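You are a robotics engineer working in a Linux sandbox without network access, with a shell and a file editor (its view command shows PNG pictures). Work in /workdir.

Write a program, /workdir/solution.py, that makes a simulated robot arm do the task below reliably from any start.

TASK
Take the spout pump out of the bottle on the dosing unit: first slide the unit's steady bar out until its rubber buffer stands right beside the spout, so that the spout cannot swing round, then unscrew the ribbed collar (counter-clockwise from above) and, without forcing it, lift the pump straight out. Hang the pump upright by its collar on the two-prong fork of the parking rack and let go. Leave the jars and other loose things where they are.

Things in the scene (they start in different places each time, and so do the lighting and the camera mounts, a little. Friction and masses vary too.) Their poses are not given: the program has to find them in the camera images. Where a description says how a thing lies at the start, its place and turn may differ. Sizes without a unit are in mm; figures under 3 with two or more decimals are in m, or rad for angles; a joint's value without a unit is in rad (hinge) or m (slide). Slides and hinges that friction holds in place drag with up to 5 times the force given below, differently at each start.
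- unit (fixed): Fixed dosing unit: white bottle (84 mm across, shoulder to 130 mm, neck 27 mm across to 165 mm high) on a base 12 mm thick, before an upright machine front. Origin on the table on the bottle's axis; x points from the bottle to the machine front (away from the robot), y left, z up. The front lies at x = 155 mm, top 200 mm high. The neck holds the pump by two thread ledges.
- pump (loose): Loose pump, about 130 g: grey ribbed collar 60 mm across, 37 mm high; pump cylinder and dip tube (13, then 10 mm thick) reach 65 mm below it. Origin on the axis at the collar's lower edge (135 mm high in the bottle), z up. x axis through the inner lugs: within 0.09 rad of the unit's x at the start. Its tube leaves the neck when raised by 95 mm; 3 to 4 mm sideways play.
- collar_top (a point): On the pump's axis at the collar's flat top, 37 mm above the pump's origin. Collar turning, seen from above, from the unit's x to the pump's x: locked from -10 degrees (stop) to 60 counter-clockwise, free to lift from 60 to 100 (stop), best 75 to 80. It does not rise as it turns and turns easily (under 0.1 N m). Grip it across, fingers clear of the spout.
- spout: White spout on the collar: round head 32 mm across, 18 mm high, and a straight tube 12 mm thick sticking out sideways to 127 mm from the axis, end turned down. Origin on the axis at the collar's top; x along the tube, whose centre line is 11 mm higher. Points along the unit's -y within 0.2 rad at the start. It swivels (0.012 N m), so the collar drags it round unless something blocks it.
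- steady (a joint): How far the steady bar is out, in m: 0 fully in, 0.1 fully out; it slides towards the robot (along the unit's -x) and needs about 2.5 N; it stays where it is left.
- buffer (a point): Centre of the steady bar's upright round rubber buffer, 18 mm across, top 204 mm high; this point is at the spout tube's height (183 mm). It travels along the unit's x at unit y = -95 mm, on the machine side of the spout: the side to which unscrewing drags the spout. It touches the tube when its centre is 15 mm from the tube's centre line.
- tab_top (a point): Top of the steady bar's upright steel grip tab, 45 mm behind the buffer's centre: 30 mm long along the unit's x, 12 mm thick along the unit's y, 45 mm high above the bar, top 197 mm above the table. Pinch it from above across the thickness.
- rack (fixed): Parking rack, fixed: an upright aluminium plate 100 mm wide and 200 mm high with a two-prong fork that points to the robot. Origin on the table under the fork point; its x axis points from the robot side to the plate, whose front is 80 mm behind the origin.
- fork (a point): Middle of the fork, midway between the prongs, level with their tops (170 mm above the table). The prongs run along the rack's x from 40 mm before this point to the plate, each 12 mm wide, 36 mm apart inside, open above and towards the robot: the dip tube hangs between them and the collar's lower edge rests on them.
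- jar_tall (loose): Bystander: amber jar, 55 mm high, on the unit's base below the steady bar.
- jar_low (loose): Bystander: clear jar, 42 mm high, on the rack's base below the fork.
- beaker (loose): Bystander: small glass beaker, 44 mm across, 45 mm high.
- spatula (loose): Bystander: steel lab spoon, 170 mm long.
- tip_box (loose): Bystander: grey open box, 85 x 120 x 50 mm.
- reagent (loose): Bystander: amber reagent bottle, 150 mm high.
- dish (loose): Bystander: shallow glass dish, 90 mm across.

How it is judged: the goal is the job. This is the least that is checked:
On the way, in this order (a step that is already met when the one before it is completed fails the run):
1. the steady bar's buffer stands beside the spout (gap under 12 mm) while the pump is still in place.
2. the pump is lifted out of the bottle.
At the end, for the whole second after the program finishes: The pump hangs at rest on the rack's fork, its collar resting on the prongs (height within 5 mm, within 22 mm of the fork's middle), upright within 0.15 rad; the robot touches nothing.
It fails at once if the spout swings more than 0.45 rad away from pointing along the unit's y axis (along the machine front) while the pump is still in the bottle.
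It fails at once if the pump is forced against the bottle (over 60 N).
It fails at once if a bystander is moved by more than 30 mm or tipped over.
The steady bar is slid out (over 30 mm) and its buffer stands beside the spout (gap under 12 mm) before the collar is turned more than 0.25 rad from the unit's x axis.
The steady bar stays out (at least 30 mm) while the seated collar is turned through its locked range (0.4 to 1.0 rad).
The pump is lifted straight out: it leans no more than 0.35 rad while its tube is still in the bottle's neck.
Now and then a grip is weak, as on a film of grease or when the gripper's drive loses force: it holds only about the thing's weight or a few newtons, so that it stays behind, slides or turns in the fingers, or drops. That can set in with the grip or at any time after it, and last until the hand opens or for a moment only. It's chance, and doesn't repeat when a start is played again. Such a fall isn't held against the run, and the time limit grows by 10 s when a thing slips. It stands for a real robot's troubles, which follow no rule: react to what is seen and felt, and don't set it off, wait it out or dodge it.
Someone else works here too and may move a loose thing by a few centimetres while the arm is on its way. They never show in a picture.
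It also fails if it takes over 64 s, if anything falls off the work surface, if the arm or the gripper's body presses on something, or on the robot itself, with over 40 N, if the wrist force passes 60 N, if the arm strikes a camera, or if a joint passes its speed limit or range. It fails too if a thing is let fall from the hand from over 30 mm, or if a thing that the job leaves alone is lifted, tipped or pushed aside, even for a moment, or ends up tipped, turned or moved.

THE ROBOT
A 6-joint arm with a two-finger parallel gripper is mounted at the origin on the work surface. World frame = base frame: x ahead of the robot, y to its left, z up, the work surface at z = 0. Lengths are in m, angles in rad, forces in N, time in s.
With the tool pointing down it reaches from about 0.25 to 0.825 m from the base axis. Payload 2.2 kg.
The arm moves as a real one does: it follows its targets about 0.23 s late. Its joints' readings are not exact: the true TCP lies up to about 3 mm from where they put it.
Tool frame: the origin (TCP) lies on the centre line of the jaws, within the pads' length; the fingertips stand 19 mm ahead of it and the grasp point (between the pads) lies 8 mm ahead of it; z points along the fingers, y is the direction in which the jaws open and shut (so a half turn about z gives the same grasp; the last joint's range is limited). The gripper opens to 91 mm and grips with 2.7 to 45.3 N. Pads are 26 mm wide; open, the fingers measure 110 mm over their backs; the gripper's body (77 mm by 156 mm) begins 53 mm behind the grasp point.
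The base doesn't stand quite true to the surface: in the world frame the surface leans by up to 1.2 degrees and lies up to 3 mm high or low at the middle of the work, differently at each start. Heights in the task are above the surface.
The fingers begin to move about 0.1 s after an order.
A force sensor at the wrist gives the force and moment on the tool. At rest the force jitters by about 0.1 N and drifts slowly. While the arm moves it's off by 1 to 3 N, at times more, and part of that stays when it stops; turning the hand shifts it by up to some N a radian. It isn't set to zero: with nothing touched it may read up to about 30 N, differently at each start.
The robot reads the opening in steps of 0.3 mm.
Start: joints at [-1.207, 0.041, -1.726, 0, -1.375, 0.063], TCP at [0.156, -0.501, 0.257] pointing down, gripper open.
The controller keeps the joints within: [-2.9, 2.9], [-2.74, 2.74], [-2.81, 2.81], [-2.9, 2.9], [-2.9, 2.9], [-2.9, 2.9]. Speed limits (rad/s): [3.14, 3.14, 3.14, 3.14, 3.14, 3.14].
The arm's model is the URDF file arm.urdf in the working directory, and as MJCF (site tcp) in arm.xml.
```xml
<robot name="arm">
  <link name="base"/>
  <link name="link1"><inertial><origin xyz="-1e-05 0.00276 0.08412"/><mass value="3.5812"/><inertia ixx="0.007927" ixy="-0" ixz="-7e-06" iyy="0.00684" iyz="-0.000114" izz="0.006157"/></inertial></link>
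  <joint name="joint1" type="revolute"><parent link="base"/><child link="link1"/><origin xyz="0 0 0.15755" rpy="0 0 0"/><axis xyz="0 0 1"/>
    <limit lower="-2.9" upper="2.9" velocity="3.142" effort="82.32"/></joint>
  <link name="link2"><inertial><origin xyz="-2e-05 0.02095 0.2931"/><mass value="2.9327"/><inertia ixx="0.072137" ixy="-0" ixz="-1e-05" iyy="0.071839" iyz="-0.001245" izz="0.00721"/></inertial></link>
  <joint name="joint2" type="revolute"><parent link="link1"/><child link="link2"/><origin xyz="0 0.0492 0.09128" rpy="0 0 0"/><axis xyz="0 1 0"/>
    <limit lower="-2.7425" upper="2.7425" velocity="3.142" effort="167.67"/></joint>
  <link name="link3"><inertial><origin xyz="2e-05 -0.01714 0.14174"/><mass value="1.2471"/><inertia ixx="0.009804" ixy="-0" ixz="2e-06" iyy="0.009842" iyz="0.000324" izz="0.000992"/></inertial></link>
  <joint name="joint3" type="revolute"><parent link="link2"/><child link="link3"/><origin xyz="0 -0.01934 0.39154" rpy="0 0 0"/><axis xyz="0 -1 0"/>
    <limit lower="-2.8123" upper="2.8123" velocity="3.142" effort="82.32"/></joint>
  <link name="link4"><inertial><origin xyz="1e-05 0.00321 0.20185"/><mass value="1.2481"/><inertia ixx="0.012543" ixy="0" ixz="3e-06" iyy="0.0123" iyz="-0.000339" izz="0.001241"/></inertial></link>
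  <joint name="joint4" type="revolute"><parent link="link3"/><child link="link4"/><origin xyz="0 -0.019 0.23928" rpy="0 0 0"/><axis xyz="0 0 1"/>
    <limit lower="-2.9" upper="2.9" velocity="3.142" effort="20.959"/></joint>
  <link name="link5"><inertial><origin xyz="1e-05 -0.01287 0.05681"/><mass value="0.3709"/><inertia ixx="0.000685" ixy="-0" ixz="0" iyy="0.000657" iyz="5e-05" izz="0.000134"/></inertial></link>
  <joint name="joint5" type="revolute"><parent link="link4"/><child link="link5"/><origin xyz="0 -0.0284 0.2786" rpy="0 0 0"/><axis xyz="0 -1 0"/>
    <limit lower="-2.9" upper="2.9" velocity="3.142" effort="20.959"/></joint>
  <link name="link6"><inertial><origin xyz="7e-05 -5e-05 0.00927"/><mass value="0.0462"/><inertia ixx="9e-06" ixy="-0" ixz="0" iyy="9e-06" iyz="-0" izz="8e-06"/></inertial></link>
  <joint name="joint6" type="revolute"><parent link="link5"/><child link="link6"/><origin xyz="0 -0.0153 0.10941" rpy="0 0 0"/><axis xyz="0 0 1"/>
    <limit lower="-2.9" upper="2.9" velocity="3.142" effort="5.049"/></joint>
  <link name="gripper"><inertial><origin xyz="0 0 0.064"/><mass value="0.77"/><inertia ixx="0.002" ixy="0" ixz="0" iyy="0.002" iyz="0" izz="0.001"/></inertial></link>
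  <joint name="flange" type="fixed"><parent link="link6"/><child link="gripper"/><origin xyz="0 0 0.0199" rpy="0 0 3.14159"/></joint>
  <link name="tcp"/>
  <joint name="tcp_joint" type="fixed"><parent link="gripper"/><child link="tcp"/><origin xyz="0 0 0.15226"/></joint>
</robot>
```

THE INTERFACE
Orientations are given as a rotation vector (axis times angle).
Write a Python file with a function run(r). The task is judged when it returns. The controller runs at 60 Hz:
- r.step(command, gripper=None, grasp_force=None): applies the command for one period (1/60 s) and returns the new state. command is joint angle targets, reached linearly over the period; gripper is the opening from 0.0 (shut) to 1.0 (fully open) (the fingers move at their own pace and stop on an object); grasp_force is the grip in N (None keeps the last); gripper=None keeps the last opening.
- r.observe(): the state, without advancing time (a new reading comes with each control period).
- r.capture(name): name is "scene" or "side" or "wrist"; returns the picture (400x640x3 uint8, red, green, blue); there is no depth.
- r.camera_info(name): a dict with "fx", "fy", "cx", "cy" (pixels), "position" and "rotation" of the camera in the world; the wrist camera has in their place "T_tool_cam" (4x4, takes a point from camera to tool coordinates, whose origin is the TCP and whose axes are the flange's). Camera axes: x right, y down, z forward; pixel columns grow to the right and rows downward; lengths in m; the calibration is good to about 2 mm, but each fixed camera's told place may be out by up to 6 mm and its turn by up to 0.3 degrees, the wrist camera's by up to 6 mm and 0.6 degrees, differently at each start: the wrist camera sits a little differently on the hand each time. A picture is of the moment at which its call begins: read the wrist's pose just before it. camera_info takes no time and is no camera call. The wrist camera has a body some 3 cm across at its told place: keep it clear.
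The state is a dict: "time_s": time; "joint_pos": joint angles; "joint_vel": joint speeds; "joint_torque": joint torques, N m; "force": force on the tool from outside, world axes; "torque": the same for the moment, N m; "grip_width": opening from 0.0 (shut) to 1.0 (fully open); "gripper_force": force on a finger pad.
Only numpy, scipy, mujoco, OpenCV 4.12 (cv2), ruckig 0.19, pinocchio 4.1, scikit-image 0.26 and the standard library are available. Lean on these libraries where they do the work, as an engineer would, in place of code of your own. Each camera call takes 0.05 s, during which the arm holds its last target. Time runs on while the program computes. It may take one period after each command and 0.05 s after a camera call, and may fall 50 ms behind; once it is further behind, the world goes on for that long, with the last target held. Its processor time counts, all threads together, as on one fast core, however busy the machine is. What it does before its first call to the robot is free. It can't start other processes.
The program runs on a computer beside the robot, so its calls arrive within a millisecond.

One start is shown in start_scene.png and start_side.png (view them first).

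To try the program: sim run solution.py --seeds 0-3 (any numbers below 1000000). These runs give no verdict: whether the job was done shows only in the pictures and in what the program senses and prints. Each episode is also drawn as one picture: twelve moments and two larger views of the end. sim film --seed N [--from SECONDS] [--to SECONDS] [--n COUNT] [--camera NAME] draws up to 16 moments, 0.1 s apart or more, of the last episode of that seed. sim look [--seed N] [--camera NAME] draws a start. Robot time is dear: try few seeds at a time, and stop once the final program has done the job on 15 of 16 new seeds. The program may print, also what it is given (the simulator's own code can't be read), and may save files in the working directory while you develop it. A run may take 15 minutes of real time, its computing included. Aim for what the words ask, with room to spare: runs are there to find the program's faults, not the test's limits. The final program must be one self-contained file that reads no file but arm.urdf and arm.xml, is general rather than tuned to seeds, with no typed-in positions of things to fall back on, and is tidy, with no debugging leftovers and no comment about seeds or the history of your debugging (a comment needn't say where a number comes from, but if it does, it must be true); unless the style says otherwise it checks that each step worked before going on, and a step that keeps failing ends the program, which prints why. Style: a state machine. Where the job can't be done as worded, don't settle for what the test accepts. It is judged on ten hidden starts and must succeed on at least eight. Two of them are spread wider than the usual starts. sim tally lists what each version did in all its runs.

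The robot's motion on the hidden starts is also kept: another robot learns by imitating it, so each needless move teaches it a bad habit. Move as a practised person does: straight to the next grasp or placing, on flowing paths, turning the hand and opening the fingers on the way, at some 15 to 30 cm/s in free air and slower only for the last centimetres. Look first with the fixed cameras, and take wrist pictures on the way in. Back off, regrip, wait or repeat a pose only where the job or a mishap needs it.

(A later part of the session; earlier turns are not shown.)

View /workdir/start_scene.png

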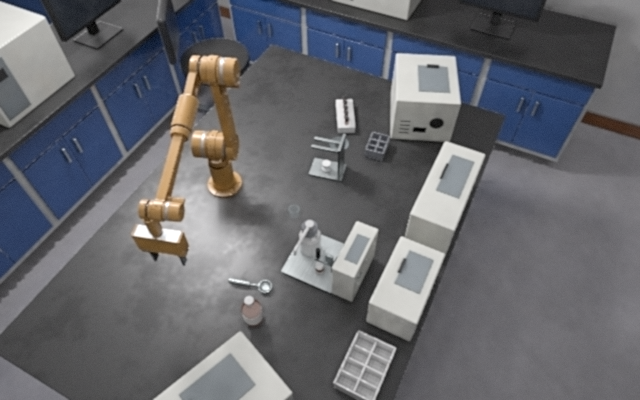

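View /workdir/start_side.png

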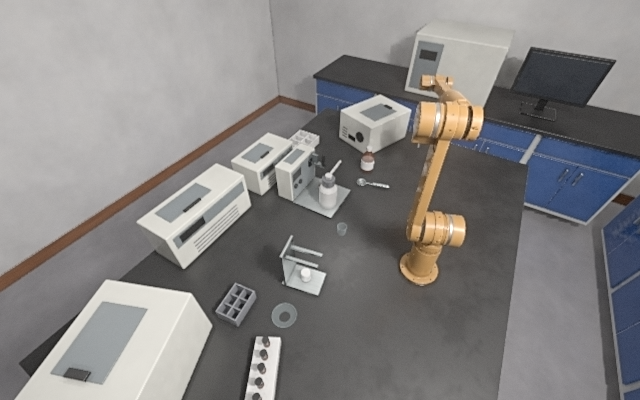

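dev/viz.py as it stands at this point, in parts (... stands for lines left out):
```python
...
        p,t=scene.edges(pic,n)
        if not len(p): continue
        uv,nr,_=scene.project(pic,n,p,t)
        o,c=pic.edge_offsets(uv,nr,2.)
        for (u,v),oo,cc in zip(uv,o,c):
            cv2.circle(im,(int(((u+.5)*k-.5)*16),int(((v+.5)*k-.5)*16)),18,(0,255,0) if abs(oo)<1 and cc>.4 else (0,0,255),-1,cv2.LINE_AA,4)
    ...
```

```bash
cd /workdir; cat > solution.py <<'E'
"""Take the spout pump out of the dosing unit's bottle and hang it on the parking rack.

Perception: the unit and the rack are found in plan views from the fixed cameras. Their poses,
the steady bar, the pump and the wrist camera's mount are then refined by matching model edges
to each picture, with wrist pictures taken on the move.
Motion: blended Cartesian paths that ease towards the latest estimate and yield to contact.
Job: a state machine whose states check their result and name the state to resume after a mishap.
"""
from collections import Counter, deque, namedtuple

import cv2
import mujoco
import numpy as np
import pinocchio as pin
from scipy.ndimage import convolve1d

cv2.setNumThreads(1)

MM = 1e-3
X, Y, Z = np.eye(3)
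FULL_OPENING = 91 * MM


# ---------------------------------------------------------------- geometry

def pose(p=(0, 0, 0), rotvec=(0, 0, 0)):
    T = np.eye(4)
    T[:3, :3] = pin.exp3(np.asarray(rotvec, float))
    T[:3, 3] = p
    return T


def apply(T, points):
    return np.asarray(points, float) @ T[:3, :3].T + T[:3, 3]


def shifted(T, shift):
    return pose(shift) @ T


def difference(A, B):
    """Shift and turn, in world axes, that take pose B to pose A."""
    return np.r_[A[:3, 3] - B[:3, 3], pin.log3(A[:3, :3] @ B[:3, :3].T)]


def displaced(T, change):
    moved = pose(T[:3, 3] + change[:3], change[3:])
    moved[:3, :3] = moved[:3, :3] @ T[:3, :3]
    return moved


def hand_pose(frame, point, yaw=0.0):
    """The hand pointing down the frame's z, with the TCP at a point given in mm."""
    return frame @ pose(np.multiply(point, MM), Z * yaw) @ pose(rotvec=X * np.pi)


def unit_vector(v):
    return v / np.maximum(np.linalg.norm(v, axis=-1, keepdims=True), 1e-12)


def yaw_of(T):
    return np.arctan2(T[1, 0], T[0, 0])


def azimuth_of(T):
    return np.arctan2(T[1, 3], T[0, 3])


# ---------------------------------------------------------------- shapes (mm)

# Shapes with fit=False only hide other shapes' edges.
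Box = namedtuple("Box", "low high fit", defaults=[True])
Rod = namedtuple("Rod", "start end radius fit", defaults=[True])

SHAPES = {
    "unit": [
        Box((-60.5, -140.7, 4), (154, 80.7, 12)),           # base
        Box((155.5, -139.7, 0), (240.5, 79.7, 198.5)),      # machine
        Box((178.5, -90, 200), (228.5, 30, 200.8)),         # grey panel on its top
        Rod((0, 0, 12), (0, 0, 114), 42, False),            # bottle
        Rod((0, 0, 114), (0, 0, 130), 32, False),           # shoulder
    ],
    "bar": [                                                # origin on the table under the buffer
        Rod((0, 0, 152), (0, 0, 203.5), 8.5),               # buffer
        Box((30.5, -6, 152), (60, 6, 196.5)),               # tab
        Box((-10, -11, 144), (70, 11, 152), False),
    ],
    "pump": [                                               # x along the spout
        Rod((0, 0, 2), (0, 0, 37), 30),                     # collar
        Rod((0, 0, 37), (0, 0, 54.5), 16),                  # head
        Rod((16, 0, 48), (124, 0, 48), 6.2),                # spout
        Rod((127, 0, 30), (127, 0, 52), 6, False),
        Rod((0, 0, -65), (0, 0, 2), 5.5),                   # dip tube
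    ],
    "rack": [
        Box((-50.7, -50.7, 3), (100.7, 50.7, 10.5)),        # base
        Box((80, -49.6, 10), (89.7, 49.6, 200)),            # plate
        Box((-40, 18, 160.5), (80, 30, 170)),               # prongs
        Box((-40, -30, 160.5), (80, -18, 170)),
    ],
    "finger": [Box((-14, -1.5, -40), (14, 12, 21), False), Box((-14, 3, -62), (14, 42, -38), False)],
    "other finger": [Box((-14, -12, -40), (14, 1.5, 21), False), Box((-14, -42, -62), (14, -3, -38), False)],
    "tool": [Box((-38, -80, -110), (21, 80, -62), False)],
}
EDGE_SPACING = {"unit": 10.0, "rack": 6.0, "bar": 4.0, "pump": 4.0}

# The hand's outline in the wrist picture, in tool axes; a finger's y counts from its pad.
FINGER_LINES = [
    ((11.4, 0.6, 17.7), (-10.4, -0.4, 14.4)),
    ((-9.2, -0.7, 16.2), (-9.7, -0.5, -14)),
    ((12.5, 4.0, 20.7), (12.5, 8.5, 20.7)),
    ((13, 8.9, 20.7), (13, 10.7, -36)),
    ((13, 15, -42.9), (11.7, 31.6, -40.7)),
]
HOUSING_LINES = [((20.05, -22, -63.1), (19.8, 35, -63.1))]

BAR_START = (82, -95, 0)        # the bar's origin on the unit, to a few mm
SEAT, FORK = 135, 170           # height of the collar's lower edge in the bottle and on the fork


def edge_samples(shape, spacing):
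    """Points on the shape's sharp edges, as rows of (point, tangent, normals of the two faces)."""
    rows = []
    if isinstance(shape, Box):
        ends, axes = np.array([shape.low, shape.high], float), np.eye(3)
        for k in range(3):
            i, j = (k + 1) % 3, (k + 2) % 3
            length = ends[1, k] - ends[0, k]
            count = int(round(length / spacing))
            for a, b, n in np.ndindex(2, 2, count):
                p = np.zeros(3)
                p[[i, j, k]] = ends[a, i], ends[b, j], ends[0, k] + length * (n + 0.5) / count
                rows.append((p * MM, axes[k], axes[i] * (2 * a - 1), axes[j] * (2 * b - 1)))
    else:
        axis = unit_vector(np.subtract(shape.end, shape.start))
        u = unit_vector(np.cross(axis, Y))
        for angle in np.linspace(0, 2 * np.pi, int(12 + shape.radius), endpoint=False):
            out = np.cos(angle) * u + np.sin(angle) * np.cross(axis, u)
            for centre, cap in ((shape.start, -axis), (shape.end, axis)):
                rows.append(((centre + shape.radius * out) * MM, np.cross(axis, out), cap, out))
    return np.array(rows).reshape(-1, 4, 3)


def rod_contour(rod, eye):
    """Points, tangents and outward normals of the two lines that bound a rod seen from the eye."""
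    a, b, radius = np.array(rod.start) * MM, np.array(rod.end) * MM, rod.radius * MM
    axis = unit_vector(b - a)
    side = np.cross(axis, eye - a)
    ratio = radius / max(np.linalg.norm(side), radius)
    side = unit_vector(side)
    line = np.linspace(a, b, int(np.linalg.norm(b - a) / (5 * MM)) + 2)[1:-1]
    outward = np.repeat([sign * np.sqrt(1 - ratio ** 2) * side + ratio * np.cross(side, axis)
                         for sign in (-1, 1)], len(line), axis=0)
    return np.tile(line, (2, 1)) + radius * outward, np.tile(axis, (len(outward), 1)), outward


def line_samples(lines):
    points, tangents = [], []
    for a, b in np.array(lines, float):
        count = int(np.clip(np.linalg.norm(b - a) / 2, 3, 16))
        points.append(np.linspace(a, b, count + 2)[1:-1] * MM)
        tangents.append(np.tile(unit_vector(b - a), (count, 1)))
    return np.vstack(points), np.vstack(tangents)


class Solids:
    """The shapes as MuJoCo geoms, for finding which model edges a camera can see."""

    def __init__(self):
        spec = mujoco.MjSpec()
        for name, shapes in SHAPES.items():
            body = spec.worldbody.add_body(name=name, mocap=True)
            for s in shapes:
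                if isinstance(s, Box):
                    body.add_geom(type=mujoco.mjtGeom.mjGEOM_BOX, pos=np.add(s.low, s.high) * MM / 2,
                                  size=np.subtract(s.high, s.low) * MM / 2)
                else:
                    body.add_geom(type=mujoco.mjtGeom.mjGEOM_CYLINDER, size=[s.radius * MM, 0, 0],
                                  fromto=np.r_[s.start, s.end] * MM)
        self.model = spec.compile()
        self.data = mujoco.MjData(self.model)
        self.edges = {name: np.vstack([edge_samples(s, spacing) for s in SHAPES[name] if s.fit])
                      for name, spacing in EDGE_SPACING.items()}
        self.finger, self.housing = line_samples(FINGER_LINES), line_samples(HOUSING_LINES)

    def hand_outline(self, opening):
        points, tangents = self.finger[0] + Y * opening / 2, self.finger[1]
        return (np.vstack([points, points * (1, -1, 1), self.housing[0]]),
                np.vstack([tangents, tangents * (1, -1, 1), self.housing[1]]))

    def outline(self, name, poses, eye):
        """Visible edge points and tangents of a body, in its own frame."""
        for i, body in enumerate(SHAPES):
            self.data.mocap_pos[i] = poses[body][:3, 3]
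            mujoco.mju_mat2Quat(self.data.mocap_quat[i], poses[body][:3, :3].flatten())
        mujoco.mj_kinematics(self.model, self.data)
        mujoco.mj_comPos(self.model, self.data)

        local_eye = apply(np.linalg.inv(poses[name]), eye)
        p, t, n1, n2 = self.edges[name].transpose(1, 0, 2)
        facing1, facing2 = (((local_eye - p) * n).sum(1) > 0 for n in (n1, n2))
        on_top = (n1[:, 2] > 0.9) | (n2[:, 2] > 0.9)
        keep = (facing1 != facing2) | (facing1 & on_top)
        parts = [(p[keep], t[keep], (n1 + n2)[keep])]
        parts += [rod_contour(s, local_eye) for s in SHAPES[name] if isinstance(s, Rod) and s.fit]
        points, tangents, outward = map(np.vstack, zip(*parts))

        rays = apply(poses[name], points + 0.6 * MM * outward) - eye
        reach = np.linalg.norm(rays, axis=1)
        hit, geom = np.zeros(len(rays)), np.zeros(len(rays), np.int32)
        mujoco.mj_multiRay(self.model, self.data, eye.copy(), (rays / reach[:, None]).ravel(), None, 1, -1,
                           geom, hit, None, len(rays), 10.0)
        seen = (hit < 0) | (hit > reach)
        return points[seen], tangents[seen]


# ---------------------------------------------------------------- pictures

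def sample(image, uv):
    return cv2.remap(image, uv.astype(np.float32), None, cv2.INTER_LINEAR, borderMode=cv2.BORDER_REPLICATE)


def edge_field(grey, soft):
    """Brightness gradient, squashed so that every clear edge has a length near 1 in any light."""
    log = cv2.log(grey + 30)
    gx, gy = (cv2.Sobel(log, cv2.CV_32F, i, 1 - i, scale=1 / 8) for i in (1, 0))
    size = cv2.sqrt(gx * gx + gy * gy + soft ** 2)
    return cv2.merge([gx / size, gy / size])


class Picture:
    """One camera picture, with the hand's pose, opening and velocity at that moment."""

    def __init__(self, rgb, info, tool, opening, twist):
        self.tool, self.opening = tool, opening
        self.on_wrist = "T_tool_cam" in info
        self.twist = twist * self.on_wrist
        self.told = None if self.on_wrist else pose(info["position"], info["rotation"])
        self.focal = np.array([info["fx"], info["fy"]])
        self.centre = np.array([info["cx"], info["cy"]])
        grey = cv2.cvtColor(rgb, cv2.COLOR_RGB2GRAY).astype(np.float32)
        if self.on_wrist:
            # Blacken the orange housing, whose highlights would pass for its outline.
            red, _, blue = cv2.split(rgb.astype(np.float32))
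            grey *= np.clip(2.0 - 6.0 * (red - blue) / (red + 20), 0, 1)
        self.grey = cv2.GaussianBlur(grey, (0, 0), 0.7)
        self.slope = edge_field(self.grey, 0.05)

    def pixels(self, in_camera):
        return in_camera[..., :2] / in_camera[..., 2:] * self.focal + self.centre

    def edge_offsets(self, uv, normal, reach, blur):
        """Distance along each normal to the nearest clear edge, and that edge's clarity (0 to 1)."""
        half = np.ceil(reach + 1 + blur)
        steps = np.arange(-half, half + 0.1, 0.5)
        tangent = normal[:, ::-1] * (-1, 1)
        line = uv[:, None] + steps[:, None] * normal[:, None]
        profile = sum(sample(self.grey, line + k * tangent[:, None]) for k in (-1.5, 0, 1.5)) / 3
        profile = cv2.GaussianBlur(profile, (4 * int(2 * blur + 1) + 1, 1), 2 * blur + 0.01)
        slope = np.abs(profile[:, 2:] - profile[:, :-2]) * np.hypot(1, blur) / (profile.mean(1)[:, None] + 30)
        before, mid, after, steps = slope[:, :-2], slope[:, 1:-1], slope[:, 2:], steps[2:-2]
        clarity = mid ** 2 / (mid ** 2 + 0.03 ** 2)
        merit = (mid > before) * (mid >= after) * clarity * np.sqrt(mid) * np.exp(-1.5 * (steps / reach) ** 2)
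        best = np.arange(len(uv)), merit.argmax(1)
        bend = np.maximum(2 * mid[best] - before[best] - after[best], 1e-9)
        offset = steps[best[1]] + np.clip(0.25 * (after[best] - before[best]) / bend, -0.5, 0.5)
        return offset, clarity[best] * (merit[best] > 0)

    def plan_view(self, corner, cell, size):
        """The picture laid onto a level grid that starts at a corner point."""
        K = np.diag(np.r_[self.focal, 1])
        K[:2, 2] = self.centre
        grid = np.column_stack([np.r_[X * cell, 0], np.r_[Y * cell, 0], np.r_[corner, 1]])
        plan = cv2.warpPerspective(self.grey, K @ np.linalg.inv(self.told)[:3] @ grid, size,
                                   flags=cv2.INTER_LINEAR | cv2.WARP_INVERSE_MAP, borderMode=cv2.BORDER_REPLICATE)
        return cv2.GaussianBlur(plan, (0, 0), 0.6)


def top_marks(box, sides, bright=1):
    """Marks along sides of a box's top, as (x, y, z, axis across, sign of the brightness slope).

    A small letter names the low side on that axis and a capital the high side.
    """
    marks = []
    for side in sides:
        axis, upper = "xy".index(side.lower()), side.isupper()
        low, high = box.low[1 - axis], box.high[1 - axis]
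        across = (box.high if upper else box.low)[axis]
        for along in np.linspace(low, high, int((high - low) / 14) + 2)[1:-1]:
            x, y = (along, across) if axis else (across, along)
            marks.append((x * MM, y * MM, round(box.high[2], -1) * MM, axis, -bright if upper else bright))
    return marks


def plan_search(pictures, name):
    """Rough (x, y, yaw) of the unit or the rack, searched for over the arm's reach."""
    s = SHAPES[name]
    if name == "unit":
        marks = top_marks(s[0], "xyY") + top_marks(s[1], "xXyY") + top_marks(s[2], "xXyY", bright=-1)
    else:
        marks = top_marks(s[0], "xyY") + top_marks(s[1], "xX") + top_marks(s[2], "yY") + top_marks(s[3], "yY")
    cell, border = 4 * MM, 72
    xs, ys, yaws = np.arange(0.22, 0.78, cell), np.arange(-0.54, 0.54, cell), np.arange(-0.6, 0.61, 0.1)
    size = len(xs) + 2 * border, len(ys) + 2 * border
    total = np.zeros((len(yaws), len(ys), len(xs)), np.float32)
    for picture in pictures:
        fields = {z: cv2.split(edge_field(picture.plan_view((xs[0] - border * cell, ys[0] - border * cell, z),
                                                            cell, size), 0.06))
                  for z in {mark[2] for mark in marks}}
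        for k, yaw in enumerate(yaws):
            cos, sin = float(np.cos(yaw)), float(np.sin(yaw))
            slopes = {z: (cos * gx + sin * gy, cos * gy - sin * gx) for z, (gx, gy) in fields.items()}
            score = np.zeros_like(total[k])
            for x, y, z, axis, sign in marks:
                i, j = border + round((sin * x + cos * y) / cell), border + round((cos * x - sin * y) / cell)
                (np.add if sign > 0 else np.subtract)(score, slopes[z][axis][i:i + len(ys), j:j + len(xs)], out=score)
            total[k] += cv2.dilate(score, np.ones((5, 5), np.uint8))    # the cameras disagree a little
    i, j = np.unravel_index(cv2.blur(total.max(0), (3, 3)).argmax(), total.shape[1:])
    return xs[j], ys[i], yaws[total[:, i, j].argmax()]


# ---------------------------------------------------------------- estimation

class Scene:
    """Poses of the things and of the wrist camera, with their joint covariance.

    Each picture is a Kalman update in which model edges are matched to picture edges.
    Every frame has six states, a small shift and turn in its own axes.
    "view" is the error of the camera's mount in the current picture alone.
    """

    FRAMES = ("unit", "rack", "bar", "pump", "camera", "view")
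    SIZE = 6 * len(FRAMES)
    SMEAR = 0.01        # motion blur, as a time in s

    def __init__(self, solids, tool_camera, unit, rack):
        self.solids = solids
        self.slot = {name: slice(6 * i, 6 * i + 6) for i, name in enumerate(self.FRAMES)}
        self.parent = {"unit": None, "rack": None, "bar": "unit", "pump": "unit", "camera": "tool"}
        self.local = {
            "unit": pose((*unit[:2], 0), Z * unit[2]), "rack": pose((*rack[:2], 0), Z * rack[2]),
            "bar": pose(np.multiply(BAR_START, MM)), "pump": pose(Z * SEAT * MM, -Z * np.pi / 2),
            "camera": np.array(tool_camera), "view": np.eye(4)}
        self.cov = np.zeros((self.SIZE, self.SIZE))
        table = np.zeros((self.SIZE, 3))        # the surface's height and lean move both stands together
        middle = (self.local["unit"][:3, 3] + self.local["rack"][:3, 3]) / 2
        for name in ("unit", "rack"):
            R, away = self.local[name][:3, :3], self.local[name][:3, 3] - middle
            self.loosen(name, (8, 8, 1), (0.002, 0.002, 0.05))
            table[self.slot[name]][2] = 2.5 * MM, 0.011 * away[1], -0.011 * away[0]
            table[self.slot[name]][3:, 1:] = 0.011 * R[:2].T
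        self.cov += table @ table.T
        self.loosen("bar", (6, 0, 0), 0)
        self.loosen("pump", (0.7, 0.7, 0.3), (0.003, 0.003, 0.12))
        self.loosen("camera", 3, 0.006)
        self.trials = np.random.default_rng(0).standard_normal((2000, self.SIZE))
        self.trials[0] = 0

    def loosen(self, name, shift, turn):
        """Add uncertainty to a frame: shifts in mm, turns in rad."""
        deviations = np.r_[np.broadcast_to(shift, 3) * MM, np.broadcast_to(turn, 3)]
        self.cov[self.slot[name], self.slot[name]] += np.diag(deviations ** 2)

    def reset(self, name, shift, turn):
        self.cov[self.slot[name], :] = self.cov[:, self.slot[name]] = 0
        self.loosen(name, shift, turn)

    def put_pump(self, parent, T, shift, turn):
        """From now on the pump goes with this parent, at about this pose."""
        self.parent["pump"], self.local["pump"] = parent, T
        self.reset("pump", shift, turn)

    def world(self, name, tool=None):
        if name in (None, "tool"):
            return np.eye(4) if name is None else tool
        return self.world(self.parent[name], tool) @ self.local[name]

    def camera(self, picture):
        if picture.on_wrist:
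            return picture.tool @ self.local["view"] @ self.local["camera"]
        return picture.told @ self.local["view"]

    def move(self, change):
        for name, slot in self.slot.items():
            self.local[name] = self.local[name] @ pose(change[slot][:3], change[slot][3:])

    def project(self, picture, name, points, tangents):
        """Pixels, edge normals, and the derivative of the pixels by the state."""
        camera = self.camera(picture)
        on_hand = picture.on_wrist and "tool" in (name, self.parent.get(name))
        T = self.world(name, picture.tool @ self.local["view"] if on_hand else picture.tool)
        points, R = apply(T, points), camera[:3, :3]
        seen = (points - camera[:3, 3]) @ R
        seen[:, 2] = np.maximum(seen[:, 2], 0.02)
        by_point = (np.eye(3)[:2] - seen[:, :2, None] / seen[:, 2, None, None] * Z) @ R.T
        by_point *= picture.focal[:, None] / seen[:, 2, None, None]
        normal = unit_vector(np.einsum("nij,nj->ni", by_point, tangents @ T[:3, :3].T))[:, ::-1] * (-1, 1)
        movers = [("camera", camera, -1)] if picture.on_wrist else []
        if not on_hand:
            movers.append(("view", picture.tool if picture.on_wrist else camera, -1))
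        while name in self.slot:
            movers.append((name, self.world(name, picture.tool), 1))
            name = self.parent[name]
        jacobian = np.zeros((len(points), 2, self.SIZE))
        for mover, F, sign in movers:
            turning = np.cross((points - F[:3, 3])[:, None], by_point)
            jacobian[:, :, self.slot[mover]] = sign * np.concatenate([by_point @ F[:3, :3], turning @ F[:3, :3]], 2)
        return picture.pixels(seen), normal, jacobian

    def edges(self, picture, name):
        """The body's model edge points that show in the picture, and their tangents."""
        camera = self.camera(picture)
        poses = {body: self.world(body, picture.tool) for body in (*EDGE_SPACING, "tool")}
        poses["finger"] = picture.tool @ pose(Y * picture.opening / 2)
        poses["other finger"] = picture.tool @ pose(-Y * picture.opening / 2)
        if name == "tool":
            points, tangents = self.solids.hand_outline(picture.opening)
        else:
            points, tangents = self.solids.outline(name, poses, camera[:3, 3])
        seen = apply(np.linalg.inv(camera) @ poses[name], points)
        uv = picture.pixels(seen)
        inside = (seen[:, 2] > 0.03) & (uv > 6).all(1) & (uv < np.array(picture.grey.shape[::-1]) - 7).all(1)
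        return points[inside], tangents[inside]

    def search(self, picture, uv, normal, jacobian):
        """Among likely changes of state, the one that best lays the model's edges on the picture's."""
        stride = len(uv) // 120 + 1
        uv, normal, jacobian = uv[::stride].astype(np.float32), normal[::stride].astype(np.float32), jacobian[::stride]
        values, vectors = np.linalg.eigh(self.cov)
        root = vectors * np.sqrt(np.maximum(values, 0))
        _, gains, modes = np.linalg.svd(jacobian.reshape(-1, self.SIZE) @ root, full_matrices=False)
        gains /= np.sqrt(len(uv))       # pixels per standard deviation of each mode
        if gains[0] < 1.0:
            return np.zeros(self.SIZE)
        size = int((gains > 0.6).sum())
        modes = root @ modes[:size].T
        motion = (jacobian @ modes).reshape(-1, size).T.astype(np.float32)

        def merit(tries):
            slope = sample(picture.slope, uv + (tries.astype(np.float32) @ motion).reshape(len(tries), -1, 2))
            across = slope[..., 0] * normal[:, 0] + slope[..., 1] * normal[:, 1]
            return (across * across).mean(1) - 0.003 * (tries ** 2).sum(1)

        tries = 1.2 * self.trials[:250 * int(min(gains[0] / 2 + 1, size)), :size]
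        leaders = tries[np.argsort(-merit(tries))[:12]]
        for pixels, keep in ((1.5, 8), (1.0, 4), (0.6, 2), (0.4, 1)):
            tries = leaders[:, None] + self.trials[:240 // len(leaders), :size] * np.minimum(pixels / gains[:size], 0.6)
            score = merit(tries.reshape(-1, size)).reshape(len(leaders), -1)
            leaders = tries[np.arange(len(leaders)), score.argmax(1)][np.argsort(-score.max(1))[:keep]]
        return modes @ leaders[0]

    def fit(self, picture, name):
        """Update the state from one body's edges. Returns the share of them found, 0 if too few show."""
        points, tangents = self.edges(picture, name)
        if len(points) < 25:
            return 0.0
        before = dict(self.local)
        change = self.search(picture, *self.project(picture, name, points, tangents))
        for reach in (3.5, 2.0):
            self.local = dict(before)
            self.move(change)
            uv, normal, jacobian = self.project(picture, name, points, tangents)
            J = np.einsum("ni,nij->nj", normal, jacobian)
            blur = min(self.SMEAR * np.abs(J[:, self.slot["view"]] @ picture.twist).mean(), 2.5)
            slack = np.hypot(1, 0.7 * blur)
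            offset, clarity = picture.edge_offsets(uv, normal, reach * slack, blur)
            offset += J @ change
            trust = clarity * min(0.5, 60 / len(points)) / slack ** 2
            for scale in reach * slack * np.array([0.7, 0.5, 0.35]):
                weight = trust / (1 + ((offset - J @ change) / scale) ** 2) ** 2
                cov = np.linalg.solve(np.eye(self.SIZE) + self.cov @ (J.T * weight) @ J, self.cov)
                change = cov @ (J.T @ (weight * offset))
        found = float(np.mean(clarity * (np.abs(offset - J @ change) < slack)))
        self.local = before
        if found > (0.55 if name == "tool" else 0.3):
            self.move(change)
            self.cov = (cov + cov.T) / 2
        return found

    def update(self, picture, names):
        self.local["view"] = np.eye(4)
        self.reset("view", *((0.4, 0.001) if picture.on_wrist else (3.5, 0.003)))
        timing = 0.003 * picture.twist
        self.cov[self.slot["view"], self.slot["view"]] += np.outer(timing, timing)
        return {name: self.fit(picture, name) for name in names}


# ---------------------------------------------------------------- motion

DT = 1 / 60
SERVO_LAG = 0.125       # the part of the arm's lag that is fed forward, s
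STICTION = np.array([0, 6.4, 10, 0, 5.6, 0]) * 1e-3     # how far friction holds a reversing joint back, rad
STIFFNESS = 4000.0      # of the arm at the hand, N/m
TURN_LENGTH = 0.14      # one radian of hand turn counts as this much path, m
ACCELERATION = 0.9
FREE, NEAR, CREEP = 0.28, 0.09, 0.025       # m/s
KNOCK = 22.0            # any move stops at this force, N

# A leg of a move. cues are (share of the leg, action) pairs; until() ends the move on this leg.
Via = namedtuple("Via", "pose speed blend cues until", defaults=[FREE, 0.0, (), None])


class Mishap(Exception):
    """A step went wrong; the job goes on with the state `resume`, or ends if there is none."""

    def __init__(self, reason, resume=None):
        super().__init__(reason)
        self.resume = resume


class Knock(Mishap):
    """The hand met something that it should not have."""


def time_path(start, vias):
    """Rows of (shift, turn, stage) from the start, one per period, with rounded corners.

    The stage runs from 0 at the start through 1 at the first via, and so on.
    """
    scale = np.r_[1, 1, 1, [TURN_LENGTH] * 3]
    nodes = np.array([np.r_[difference(T, start), i] for i, T in enumerate([start] + [v.pose for v in vias])])
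    lengths = np.maximum(np.linalg.norm(np.diff(nodes[:, :6], axis=0) * scale, axis=1), 1e-6)
    u = np.linspace(0, 1, 25)[1:, None]
    pieces, used = [nodes[:1]], 0.0
    for i, via in enumerate(vias, 1):
        back = min(via.blend / lengths[i - 1], 1 - used) if i < len(vias) else 0.0
        entry = nodes[i] + (nodes[i - 1] - nodes[i]) * back
        pieces.append(pieces[-1][-1] * (1 - u) + entry * u)
        if i < len(vias):
            used = min(via.blend / lengths[i], 0.7)
            leave = nodes[i] + (nodes[i + 1] - nodes[i]) * used
            pieces.append(entry * (1 - u) ** 2 + 2 * u * (1 - u) * nodes[i] + leave * u ** 2)
    curve = np.vstack(pieces)
    arc = np.r_[0, np.cumsum(np.linalg.norm(np.diff(curve[:, :6], axis=0) * scale, axis=1) + 1e-9)]
    s, ds = np.linspace(0, arc[-1], int(arc[-1] / MM) + 8, retstep=True)
    curve = np.column_stack([np.interp(s, arc, column) for column in curve.T])

    bend = np.linalg.norm(np.gradient(np.gradient(curve[:, :6] * scale, ds, axis=0), ds, axis=0), axis=1)
    limit = np.array([v.speed for v in vias])[np.minimum(curve[:, 6].astype(int), len(vias) - 1)]
    squared = np.minimum(limit ** 2, 1.5 * ACCELERATION / np.maximum(bend, 1e-6))
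    squared[[0, -1]] = 0
    ramp = 2 * ACCELERATION * s
    speeding_up = np.minimum.accumulate(squared - ramp) + ramp
    slowing_down = np.minimum.accumulate((squared + ramp)[::-1])[::-1] - ramp
    speed = np.sqrt(np.maximum(np.minimum(speeding_up, slowing_down), 0))
    times = np.r_[0, np.cumsum(2 * ds / (speed[1:] + speed[:-1]))]
    ticks = np.arange(-4 * DT, times[-1] + 5 * DT, DT)
    rows = np.column_stack([np.interp(ticks, times, column) for column in curve.T])
    return convolve1d(rows, np.hanning(11) / np.hanning(11).sum(), axis=0, mode="nearest")


class Arm:
    """Cartesian moves, the gripper, the wrist force and the cameras."""

    def __init__(self, robot):
        self.robot = robot
        self.model = pin.buildModelFromUrdf("arm.urdf")
        self.data = self.model.createData()
        self.tcp = self.model.getFrameId("tcp")
        self.state = robot.observe()
        self.joints, self.command = np.array([self.state["joint_pos"]] * 2)
        self.push = np.zeros((2, 6))
        self.target = self.tool
        self.order, self.squeeze = 1.0, 15.0
        self.wrench = np.r_[self.state["force"], self.state["torque"]]
        self.wrench_zero = self.wrench.copy()

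    def forward(self, q):
        pin.framesForwardKinematics(self.model, self.data, q)
        return self.data.oMf[self.tcp].homogeneous.copy()

    def inverse(self, T, q):
        for _ in range(30):
            error = difference(T, self.forward(q))
            if np.abs(error).max() < 1e-5:
                break
            J = pin.computeFrameJacobian(self.model, self.data, q, self.tcp, pin.LOCAL_WORLD_ALIGNED)
            step = J.T @ np.linalg.solve(J @ J.T + 1e-5 * np.eye(6), error)
            q = q + step * min(1, 0.5 / np.abs(step).max())
        return q

    @property
    def tool(self):
        return self.forward(np.array(self.state["joint_pos"]))

    @property
    def time(self):
        return self.state["time_s"]

    @property
    def opening(self):
        return self.state["grip_width"] * FULL_OPENING

    @property
    def grip_is_weak(self):
        return self.state["gripper_force"] < 0.92 * self.squeeze

    @property
    def force(self):
        return (self.wrench - self.wrench_zero)[:3]

    @property
    def torque(self):
        return (self.wrench - self.wrench_zero)[3:]

    def tare(self):
        self.wrench_zero = self.wrench.copy()

    def fingers(self, opening, squeeze=None):
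        self.order = float(np.clip(opening / FULL_OPENING, 0, 1))
        self.squeeze = squeeze or self.squeeze

    def send(self, T):
        """One control period with the hand sent to a pose."""
        self.joints = self.inverse(T, self.joints)
        self.push *= np.exp(-DT / np.array([[0.8], [0.06]]))
        change = np.clip(self.joints + self.push.sum(0), self.model.lowerPositionLimit + 0.02,
                         self.model.upperPositionLimit - 0.02) - self.command
        self.command = self.command + change * min(1, 0.09 / max(np.abs(change).max(), 1e-9))
        self.state = self.robot.step(self.command, gripper=self.order, grasp_force=self.squeeze)
        self.wrench += 0.4 * (np.r_[self.state["force"], self.state["torque"]] - self.wrench)

    def capture(self, camera):
        self.state = self.robot.observe()
        J = pin.computeFrameJacobian(self.model, self.data, np.array(self.state["joint_pos"]), self.tcp, pin.LOCAL)
        hand = self.tool, self.opening, J @ self.state["joint_vel"]
        picture = Picture(self.robot.capture(camera), self.robot.camera_info(camera), *hand)
        self.state = self.robot.observe()
        return picture

    def break_away(self, T):
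        """Add a slowly and a quickly fading push towards a pose, so that all joints start together."""
        self.push[:] = STICTION * np.tanh((self.inverse(T, self.joints) - self.joints) / 2e-3)

    def stop(self):
        self.target = self.tool
        self.push[:] = 0
        self.send(self.target)

    def yielding(self, axes):
        """This period's retreat from the contact force, along the given axes."""
        axes = np.reshape(axes, (-1, 3))
        along = axes @ self.force
        return np.clip(along - np.clip(along, -2.5, 2.5), -12, 12) @ axes * 0.5 * MM * DT

    def hold(self, seconds, until=None, give=()):
        """Stay put, giving way along some axes. True if `until` came about in time."""
        end = self.time + seconds
        while self.time < end:
            self.target = shifted(self.target, self.yielding(give))
            self.send(self.target)
            if until and until():
                return True
        return False

    def follow(self, vias, goal=None, steer_from=0, give=(), guard=None):
        """Move through the vias, giving way along some axes. True if a via's `until` ended the move.

        goal() is the latest estimate of the last via's pose; the path eases towards it from the
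        stage steer_from on. guard() is called every period and may raise a Mishap.
        """
        start, rows = self.target, time_path(self.target, vias)
        led = rows[:, :6] + SERVO_LAG * np.gradient(rows[:, :6], DT, axis=0)
        cues = sorted(((i + share, action) for i, via in enumerate(vias) for share, action in via.cues),
                      key=lambda cue: cue[0])
        eased, correction, given = np.zeros((3, 6))
        began, k, limit = self.time, 0, max(KNOCK, np.linalg.norm(self.force) + 12)
        try:
            while k < len(rows) - 1 or cues:
                k = min(round((self.time - began) / DT) + 1, len(rows) - 1)
                stage = rows[k, 6]
                if goal and stage >= steer_from:
                    eased += 0.25 * (difference(goal(), vias[-1].pose) - eased)
                    correction += 0.25 * (eased - correction)
                given[:3] += self.yielding(give)
                self.target = displaced(displaced(start, rows[k, :6]), correction + given)
                self.send(displaced(displaced(start, led[k]), correction + given))
                if guard:
                    guard()
                until = vias[min(int(stage), len(vias) - 1)].until
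                if until and until():
                    self.stop()
                    return True
                if np.linalg.norm(self.force) > limit:
                    raise Knock(f"{np.linalg.norm(self.force):.0f} N on the hand")
                if cues and (stage >= cues[0][0] or k == len(rows) - 1):
                    cues.pop(0)[1]()
        except Mishap:
            self.stop()
            raise
        return False


# ---------------------------------------------------------------- the job

TAB_GRASP = (45, 0, 186)        # TCP in the bar's frame, mm
COLLAR_GRASP = 30               # TCP above the collar's lower edge, mm
CLEAR = 250                     # TCP height at which the fingertips pass over the unit, mm
CARRY = 282                     # collar height at which the dip tube passes over everything, mm
TAB_WIDTH, COLLAR_WIDTH = 12 * MM, 60 * MM
SPOUT_LENGTH, BUFFER_REACH = 127 * MM, 95 * MM      # from the pump's axis
GAP, WIDEST_GAP = 2.2 * MM, 9 * MM                  # between the buffer and the spout
LIGHT_SQUEEZE, COLLAR_SQUEEZE, TAB_SQUEEZE, FIRM_SQUEEZE = 7.0, 14.0, 25.0, 40.0
UNSCREW = np.radians(78)
EASE_OFF = np.radians(3)        # back from the far stop; small, because the spout turns back too
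SEEN = 0.5                      # share of a body's edges that confirms it
TRIES = 5


class Job:
    """The state machine: each state is a method that returns the next one, or None when done."""

    def __init__(self, robot):
        self.solids = Solids()
        self.arm = Arm(robot)
        self.scene = None
        self.half_turn = None   # 0 or pi: which way round the hand takes the collar
        self.turned = False     # whether the collar has left its starting angle
        self.hanging = None     # the hand's rotation in the rack's frame for hanging the pump

    def run(self):
        after_knock = {
            self.reach_tab: self.reach_tab, self.slide_bar: self.reach_tab,
            self.reach_collar: self.reach_collar, self.regrip: self.reach_collar, self.unscrew: self.regrip,
            self.carry: self.set_down, self.set_down: self.set_down, self.reseat: self.find_pump,
            self.release: self.find_pump, self.pick_from_fork: self.find_pump}
        state, failures = self.survey, Counter()
        while state:
            print(f"{self.arm.time:5.1f} s  {state.__name__}")
            try:
                state = state()
            except Mishap as mishap:
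                print(f"{self.arm.time:5.1f} s  {state.__name__} failed: {mishap}")
                failures[state] += 1
                resume = after_knock.get(state) if isinstance(mishap, Knock) else mishap.resume
                if failures[state] >= TRIES or not resume:
                    print(f"Giving up in {state.__name__}: {mishap}.")
                    return
                state = resume
        print("Done: the pump hangs on the fork.")

    # -- looking

    def look(self, *names, camera="wrist"):
        return self.scene.update(self.arm.capture(camera), names)

    def look_at_unit(self, *first, camera="wrist"):
        self.scene.loosen("unit", 0.5, 0.001)
        self.scene.loosen("bar", (1.5, 0, 0), 0)
        self.scene.loosen("pump", 0.3, (0, 0, 0.015))
        return self.look(*first, "unit", "pump", "bar", camera=camera)

    def look_at_held(self):
        """Follow the pump as it sits or slides in the fingers, and the rack if it shows."""
        scene, picture = self.scene, self.arm.capture("wrist")
        before = scene.local["pump"]
        scene.reset("pump", (1.5, 1.5, 7), (0.02, 0.02, 0.1))
        near_fit, near_pose = scene.update(picture, ("pump", "rack"))["pump"], scene.local["pump"]
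        if near_fit < SEEN:
            scene.put_pump("tool", before, (4, 4, 14), (0.15, 0.15, 0.2))
            if scene.update(picture, ("pump",))["pump"] < max(near_fit + 0.1, 0.4):
                scene.local["pump"] = near_pose

    def pump_in(self, frame):
        tool = self.arm.tool
        return np.linalg.inv(self.scene.world(frame, tool)) @ self.scene.world("pump", tool)

    def gap(self):
        """Room between the buffer and the spout's tube."""
        return np.linalg.inv(self.pump_in("bar"))[1, 3] - 15 * MM

    def on_fork(self):
        T = self.pump_in("rack")
        return (np.abs(T[:3, 3] / MM - Z * FORK) < (16, 10, 7)).all() and T[2, 2] > np.cos(0.12)

    # -- planning

    def rise(self, height, frame):
        """The leg straight up to a height in mm, or no leg if the hand is about that high."""
        F = self.scene.world(frame)
        short = height * MM - apply(np.linalg.inv(F), self.arm.target[:3, 3])[2]
        return [Via(shifted(self.arm.target, F[:3, 2] * short), FREE, 0.03)] if short > 10 * MM else []

    def over_collar(self, height, yaw):
        """The hand on the seated pump's axis, at a height in mm above the collar's lower edge."""
        return hand_pose(self.scene.world("unit") @ pose(self.scene.local["pump"][:3, 3]), (0, 0, height), yaw)

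    def collar_yaw(self):
        """Hand yaw on the unit from which the unscrewing keeps both fingers equally clear of the spout."""
        unit = self.scene.world("unit")
        spout = yaw_of(self.pump_in("unit")) + np.clip(self.gap(), 0, WIDEST_GAP) / BUFFER_REACH
        yaw = spout + np.pi - UNSCREW / 2
        if self.half_turn is None:
            last_joint = azimuth_of(unit) - yaw_of(unit) - yaw - UNSCREW
            self.half_turn = 0.0 if last_joint > -2.78 else np.pi
        return yaw - self.half_turn

    def take_in_hand(self):
        """Note the pump's pose in the hand, and choose the least hand turn at the rack that
        keeps the wrist in range and the spout away from the plate, the machine and the bar."""
        scene, joints = self.scene, self.arm.joints
        scene.put_pump("tool", self.pump_in("tool"), 1.5, (0.01, 0.01, 0.05))
        rack = scene.world("rack")
        rack_in_unit = np.linalg.inv(scene.world("unit")) @ rack
        for turn in sorted(np.arange(-2.5, 2.5, 0.05), key=abs):
            yaw = joints[0] - joints[5] - yaw_of(rack) + turn
            spout = yaw - yaw_of(scene.local["pump"])
            x, y, _ = apply(rack_in_unit, SPOUT_LENGTH * np.array([np.cos(spout), np.sin(spout), 0])) / MM
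            over_machine, over_bar = 120 < x < 275 and -175 < y < 115, -40 < x < 160 and -135 < y < -55
            last_joint = azimuth_of(rack) - yaw_of(rack) - yaw
            if abs(last_joint) < 2.7 and np.cos(spout) < 0.5 and not over_machine and not over_bar:
                self.hanging = hand_pose(np.eye(4), (0, 0, 0), yaw)[:3, :3]
                return
        raise Mishap("there is no room for the spout at the rack")

    def over_fork(self, height):
        """The hand pose that holds the pump upright over the fork, its collar at a height in mm."""
        rack, held = self.scene.world("rack"), self.scene.local["pump"]
        R = rack[:3, :3] @ self.hanging
        lean = np.cross(R @ held[:3, 2], rack[:3, 2])
        T = pose(rotvec=lean * np.clip(np.linalg.norm(lean) / 0.05 - 1, 0, 1))      # a slight lean is noise
        T[:3, :3] = T[:3, :3] @ R
        return shifted(T, apply(rack, Z * height * MM) - T[:3, :3] @ held[:3, 3])

    # -- handling

    def close_on(self, width, squeeze, give):
        """Shut the fingers. True if they hold something of this width firmly."""
        arm = self.arm
        arm.fingers(0, squeeze)
        firm = arm.hold(0.4 + (arm.opening - width) / 0.1, lambda: not arm.grip_is_weak, give)
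        arm.hold(0.05, give=give)
        return firm and abs(arm.opening - width) < 4 * MM

    def let_go(self, opening=FULL_OPENING, room=6 * MM):
        """Open the fingers, and wait only until they have given this much room."""
        wide = min(self.arm.opening + room, opening - 2 * MM)
        self.arm.fingers(opening)
        if self.arm.opening < wide and not self.arm.hold(1.5, lambda: self.arm.opening > wide):
            raise Mishap("the fingers do not open")

    def keep_hold(self):
        """Notice if the carried pump is gone, and squeeze harder if the grip on it weakens."""
        if self.arm.opening < COLLAR_WIDTH - 7 * MM:
            raise Mishap("the pump has dropped", self.find_pump)
        if self.arm.grip_is_weak:
            self.arm.fingers(0, FIRM_SQUEEZE)

    def bring_to_fork(self, lift, guard):
        """After the lifting legs, go over the fork and lower the pump until it rests there."""
        arm, look = self.arm, self.look_at_held

        def pressing(force):
            return lambda: arm.force[2] > force

        vias = lift + [
            Via(self.over_fork(CARRY), FREE, 0.045, [(0.6, arm.tare), (0.8, look)]),
            Via(self.over_fork(FORK + 25), FREE, 0, [(0.25, look)], pressing(8)),
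            Via(self.over_fork(FORK + 6), NEAR, 0, [(0.7, arm.tare)], pressing(8)),
            Via(self.over_fork(FORK - 8), CREEP, 0, (), pressing(3))]
        touched = arm.follow(vias, lambda: self.over_fork(FORK - 8), steer_from=len(lift), guard=guard)
        if not (touched and self.on_fork()):
            look()
        if not self.on_fork():
            raise Mishap("the pump is not resting on the fork", self.set_down)

    # -- states of the job

    def survey(self):
        """Find the unit and the rack with the fixed cameras, and the wrist camera's mount by the fingers."""
        pictures = [self.arm.capture(name) for name in ("side", "scene")]
        unit, rack = (plan_search(pictures, name) for name in ("unit", "rack"))
        self.scene = Scene(self.solids, self.arm.robot.camera_info("wrist")["T_tool_cam"], unit, rack)
        found = [self.scene.update(picture, ("unit", "rack", "pump")) for picture in pictures]
        for name in ("unit", "rack"):
            if max(f[name] for f in found) < SEEN:
                raise Mishap(f"the {name} is not to be seen", self.survey)
        self.look("tool")
        return self.reach_tab

    def reach_tab(self):
        """Go down over the steady bar's tab and pinch it."""
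        arm, scene = self.arm, self.scene
        bar, look, ready = scene.world("bar"), self.look_at_unit, TAB_WIDTH + 22 * MM
        self.let_go(max(arm.opening, ready))
        vias = self.rise(CLEAR - 10, "unit")
        if np.linalg.norm(arm.target[:2, 3] - bar[:2, 3]) > 0.18:
            vias.append(Via(hand_pose(bar, (-10, -20, 305)), FREE, 0.09, [(0.9, lambda: look("tool"))]))
        vias += [
            Via(hand_pose(bar, (45, 0, CLEAR)), FREE, 0.035, [(0.3, lambda: arm.fingers(ready)), (0.35, look)]),
            Via(hand_pose(bar, (45, 0, 205)), FREE, 0, [(0.15, look), (0.3, arm.tare)]),
            Via(hand_pose(bar, TAB_GRASP), NEAR, 0, [(0.7, lambda: arm.fingers(0, TAB_SQUEEZE))])]
        arm.follow(vias, lambda: hand_pose(scene.world("bar"), TAB_GRASP))
        if not self.close_on(TAB_WIDTH, TAB_SQUEEZE, give=bar[:3, 1]):
            raise Mishap("no firm hold on the tab", self.reach_tab)
        return self.slide_bar

    def slide_bar(self):
        """Pull the bar out until the buffer is beside the spout."""
        arm, scene = self.arm, self.scene
        unit, start = scene.world("unit"), arm.tool
        along = unit[:3, 0]
        travel = (self.gap() - GAP) / (scene.world("pump")[:3, 1] @ along)
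        end = shifted(arm.target, along * (along @ (start - arm.target)[:3, 3] - travel))
        try:
            arm.follow([Via(end, 0.14)], lambda: shifted(end, -along * (along @ arm.force) / STIFFNESS),
                       give=unit[:3, 1:3].T)
            self.let_go()
        finally:
            scene.local["bar"] = shifted(scene.local["bar"], X * (along @ (arm.tool - start)[:3, 3]))
        return self.reach_collar

    def reach_collar(self):
        """Go over to the collar and down round it, checking on the way where the buffer stands."""
        arm, scene = self.arm, self.scene
        yaw, sightings = self.collar_yaw(), []

        def sight_bar(camera="wrist"):
            scene.reset("bar", (11, 0, 0), 0)
            sightings.append((self.look_at_unit(camera=camera)["bar"], scene.local["bar"]))
            found, scene.local["bar"] = max(sightings, key=lambda sighting: sighting[0])
            scene.reset("bar", (1, 0, 0), 0)
            return found > 0.4

        def check_buffer():
            if not (sight_bar() or sight_bar("side") or sight_bar("scene")):
                raise Mishap("the steady bar is not to be seen", self.reach_collar)
            if self.gap() > WIDEST_GAP:
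                raise Mishap(f"the buffer is {self.gap() / MM:.0f} mm short of the spout", self.reach_tab)
            if self.gap() < -15 * MM:
                raise Mishap("the spout is on the wrong side of the buffer")

        self.let_go(room=6 * MM if arm.opening < COLLAR_WIDTH else FULL_OPENING)
        arm.tare()
        vias = self.rise(CLEAR, "unit") + [
            Via(self.over_collar(CLEAR - SEAT, yaw), FREE, 0.035, [(0.08, sight_bar), (0.45, check_buffer)]),
            Via(self.over_collar(COLLAR_GRASP + 18, yaw), FREE, 0, [(0.3, self.look_at_unit), (0.4, arm.tare)]),
            Via(self.over_collar(COLLAR_GRASP, yaw), NEAR, 0, [(0.6, lambda: arm.fingers(0, LIGHT_SQUEEZE))])]
        arm.follow(vias, lambda: self.over_collar(COLLAR_GRASP, yaw))
        return self.unscrew

    def unscrew(self):
        """Grip the collar and turn it counter-clockwise; the spout comes to rest against the buffer.

        After a slip the collar's angle is unknown, so the turn is slow and light and feels for the far stop.
        """
        arm, scene = self.arm, self.scene
        axis, again, torques = scene.world("unit")[:3, 2], self.turned, deque(maxlen=9)

        def grip(squeeze):
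            if not self.close_on(COLLAR_WIDTH, squeeze, give=np.eye(3)):
                raise Mishap("no firm hold on the collar", self.regrip)

        def turn(angle, rate, until=None):
            end = displaced(arm.target, np.r_[0, 0, 0, axis * angle])
            arm.follow([Via(end, rate * TURN_LENGTH, 0, (), until)], give=np.eye(3))

        def at_stop():
            torques.append(arm.torque @ axis)       # the reading drifts as the hand turns, so look for a step
            return max(torques) - torques[-1] > 0.17

        grip(LIGHT_SQUEEZE if again else COLLAR_SQUEEZE)
        self.turned = True
        swing = np.clip(self.gap(), 0, 2 * WIDEST_GAP) / BUFFER_REACH
        if again:
            turn(UNSCREW, 0.8, at_stop)
            turn(-EASE_OFF, 0.8)
            grip(COLLAR_SQUEEZE)
            swing -= 2 * EASE_OFF
        else:
            turn(UNSCREW, 1.6)
        scene.local["pump"] = scene.local["pump"] @ pose(rotvec=Z * swing)
        if arm.grip_is_weak:
            raise Mishap("the grip on the collar is weak", self.regrip)
        return self.carry

    def carry(self):
        """Lift the pump straight out, and take it across and down onto the fork in the same move."""
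        arm, scene = self.arm, self.scene
        self.take_in_hand()
        scene.loosen("rack", 1.5, 0.002)
        depth, up = scene.local["pump"][2, 3], scene.world("unit")[:3, 2] * MM

        def in_neck():
            place = self.pump_in("unit")[:3, 3] / MM
            return place[2] < SEAT + 65 and np.hypot(*place[:2]) < 10

        def check_it_came():
            self.look_at_held()
            if in_neck() and scene.local["pump"][2, 3] - depth > 7 * MM:
                raise Mishap("the pump slides in the fingers", self.reseat)

        def guard():
            if not in_neck():
                self.keep_hold()
            elif arm.force[2] < -10 or np.linalg.norm(arm.force) > 16:
                raise Mishap("the pump does not come out freely", self.reseat)
            elif arm.grip_is_weak:
                raise Mishap("the grip on the collar is weak", self.reseat)

        lift = [Via(shifted(arm.target, 9 * up), 0.035),
                Via(shifted(arm.target, (CARRY - SEAT) * up), 0.18, 0.042, [(0.2, check_it_came)])]
        arm.break_away(lift[0].pose)
        self.bring_to_fork(lift, guard)
        return self.release

    def release(self):
        """Let go, rise clear and check that the pump hangs on the fork."""
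        self.scene.put_pump("rack", self.pump_in("rack"), 3, (0.03, 0.03, 0.1))
        self.let_go()
        self.arm.follow(self.rise(FORK + 105, "rack"))
        if self.look("rack", "pump")["pump"] < SEEN or not self.on_fork():
            raise Mishap("the pump is not seen to hang properly", self.find_pump)
        return None

    # -- states after a mishap

    def reseat(self):
        """Lower the pump back into the bottle, unless it has stayed or slid there by itself."""
        arm, scene = self.arm, self.scene
        height = self.pump_in("unit")[2, 3] - SEAT * MM
        if height > 5 * MM:
            arm.follow([Via(shifted(arm.target, -scene.world("unit")[:3, 2] * height), 0.06, 0, (),
                            lambda: arm.force[2] > 4 or arm.opening < COLLAR_WIDTH - 4 * MM)])
        scene.put_pump("unit", pose(Z * SEAT * MM, Z * yaw_of(self.pump_in("unit"))), 1, (0.005, 0.005, 0.1))
        return self.regrip

    def regrip(self):
        """Open round the seated collar and turn the hand back for a new grip."""
        self.let_go(room=FULL_OPENING)
        self.arm.tare()
        if self.look_at_unit()["pump"] < 0.3:
            raise Mishap("the pump is not seen in its seat", self.find_pump)
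        self.arm.follow([Via(self.over_collar(COLLAR_GRASP, self.collar_yaw()), 0.25)])
        return self.unscrew

    def set_down(self):
        """Rise with the pump and bring it down on the fork afresh."""
        self.look_at_held()
        short = max(CARRY * MM - self.pump_in("rack")[2, 3], MM)
        self.bring_to_fork([Via(shifted(self.arm.target, Z * short), 0.15, 0.02)], self.keep_hold)
        return self.release

    def find_pump(self):
        """See whether the pump has come to rest on the fork or in the bottle, and go on from there."""
        arm, scene = self.arm, self.scene
        spout = yaw_of(scene.world("pump", arm.tool))
        self.let_go(room=FULL_OPENING)
        vias = self.rise(FORK + 105, "rack")
        if vias:
            arm.follow(vias)
        pictures = [arm.capture(name) for name in ("wrist", "side", "scene")]
        for stand, height, shift, lean in (("rack", FORK, (7, 7, 2), 0.06), ("unit", SEAT, 1.5, 0.01)):
            guess = pose(Z * height * MM, Z * (spout - yaw_of(scene.world(stand))))
            scene.put_pump(stand, guess, shift, (lean, lean, 0.2))
            found = sorted(scene.update(picture, (stand, "pump"))["pump"] for picture in pictures)
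            if found[-2] > SEEN and found[-1] > 0.6:
                if stand == "unit":
                    return self.reach_collar
                return None if self.on_fork() else self.pick_from_fork
        raise Mishap("the pump has fallen, and is neither on the fork nor in the bottle")

    def pick_from_fork(self):
        """Take hold of a pump that sits badly on the fork, with the jaws square to the spout."""
        arm, pump = self.arm, self.scene.world("pump")
        yaw = 0.0 if pump[:3, 0] @ arm.target[:3, 0] > 0 else np.pi
        arm.tare()
        arm.follow([Via(hand_pose(pump, (0, 0, COLLAR_GRASP + 60), yaw), FREE, 0.02),
                    Via(hand_pose(pump, (0, 0, COLLAR_GRASP), yaw), NEAR)])
        if not self.close_on(COLLAR_WIDTH, COLLAR_SQUEEZE, give=np.eye(3)):
            raise Mishap("no firm hold on the collar", self.find_pump)
        self.take_in_hand()
        return self.set_down


def run(r):
    Job(r).run()
E
sed -i 's#; cat dev/vision.py dev/control.py > solution.py##' dev/go.sh; rm dev/control.py
python - <<'E'
s=open('dev/rec.py').read()
s=s.replace("def run(r,hook=None):","""_init=S.Picture.__init__
def init(self,rgb,*a): self.rgb=rgb;_init(self,rgb,*a)
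S.Picture.__init__=init
def run(r,hook=None):""")
s=s.replace("        S.Scene.update=upd\n","""        S.Scene.update=upd
        g=[u for u in ups if 'bar' in u['names']];e=ups[-1]
        if g: L=g[-1]['local'];print('   gap %.1f'%((np.linalg.inv(L['pump'])@L['bar'])[1,3]*1000-15),'spout %.2f'%(S.yaw_of(L['pump'])+np.pi/2),'end',e['parent']['pump'],(e['local']['pump'][:3,3]*1000).round(1),e['local']['pump'][:2,2].round(2))
        print('   '+' '.join(f"{n[0]}:"+','.join('%d'%(100*u['f'][n]) for u in ups if n in u['f']) for n in ('tool','unit','rack','pump','bar')))
""")
open('dev/rec.py','w').write(s)
s=open('dev/show.py').read()
s=s.replace("P=Picture(q['img'],q['info'],u['tool'],u['opening'])","P=Picture(q['img'],q['info'],u['tool'],u['opening'],u['twist']);P.rgb=q['img']")
open('dev/show.py','w').write(s)
s=open('dev/viz.py').read().replace('edge_offsets(uv,nr,2.)','edge_offsets(uv,nr,2.,0.)');open('dev/viz.py','w').write(s)
s=open('dev/inject.py').read()
s=s.replace("if mode=='turn' and cur['state']=='unscrew' and arg[0]<t<arg[1]","if mode=='turn' and cur['state']=='unscrew' and arg[0]<t<arg[1]")
s=s.replace("            st=step(","""                if mode=='low' and cur['state']=='carry':
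                    j=cur['job'];P=j.pump_in('rack')[:3,3]
                    if np.hypot(*P[:2])<.01 and P[2]<arg[0]/1000: cur.setdefault('t0',t)
                    if t<cur.get('t0',-9)+.3: w=64
            if mode=='askew' and cur['state']=='carry' and 'fork' not in cur:
                cur['fork']=j=cur['job'];of=j.over_fork;ok=j.on_fork
                j.over_fork=lambda h:S.shifted(of(h),-.022*j.scene.world('rack')[:3,0]*(cur['state']=='carry'));j.on_fork=lambda:cur['state']=='carry' or ok()
            st=step(""")
open('dev/inject.py','w').write(s)
E
cat > dev/t_find.py <<'E'
import sys; sys.path[:0]=['dev','.']
from show import *
for seed in sys.argv[1:]:
    log,pics,ups=pickle.load(open(f'data/ep_{seed}.pkl','rb'));u=ups[-1]
    S=Scene(Solids(),np.eye(4),(0,0,0),(0,0,0));S.local,S.parent,S.cov=dict(u['pre'][0]),dict(u['pre'][1]),u['pre'][2].copy();spout=yaw_of(S.world('pump',u['tool']))
    P=[Picture(q['img'],q['info'],u['tool'],.091,np.zeros(6)) for q in (pics[-1],pics[-3],pics[-2])]
    for stand,height,shift,lean in (("rack", FORK, (7, 7, 2), 0.06), ("unit", SEAT, 1.5, 0.01)):
        S.put_pump(stand,pose(Z*height*MM,Z*(spout-yaw_of(S.world(stand)))),shift,(lean,lean,.2));print(seed,stand,[round(S.update(p,(stand,'pump'))['pump'],2) for p in P],end='  ')
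    print()
E
python dev/t_find.py 25 26 27 28 29 30; dev/go.sh 31-32 | grep -v drawn
```

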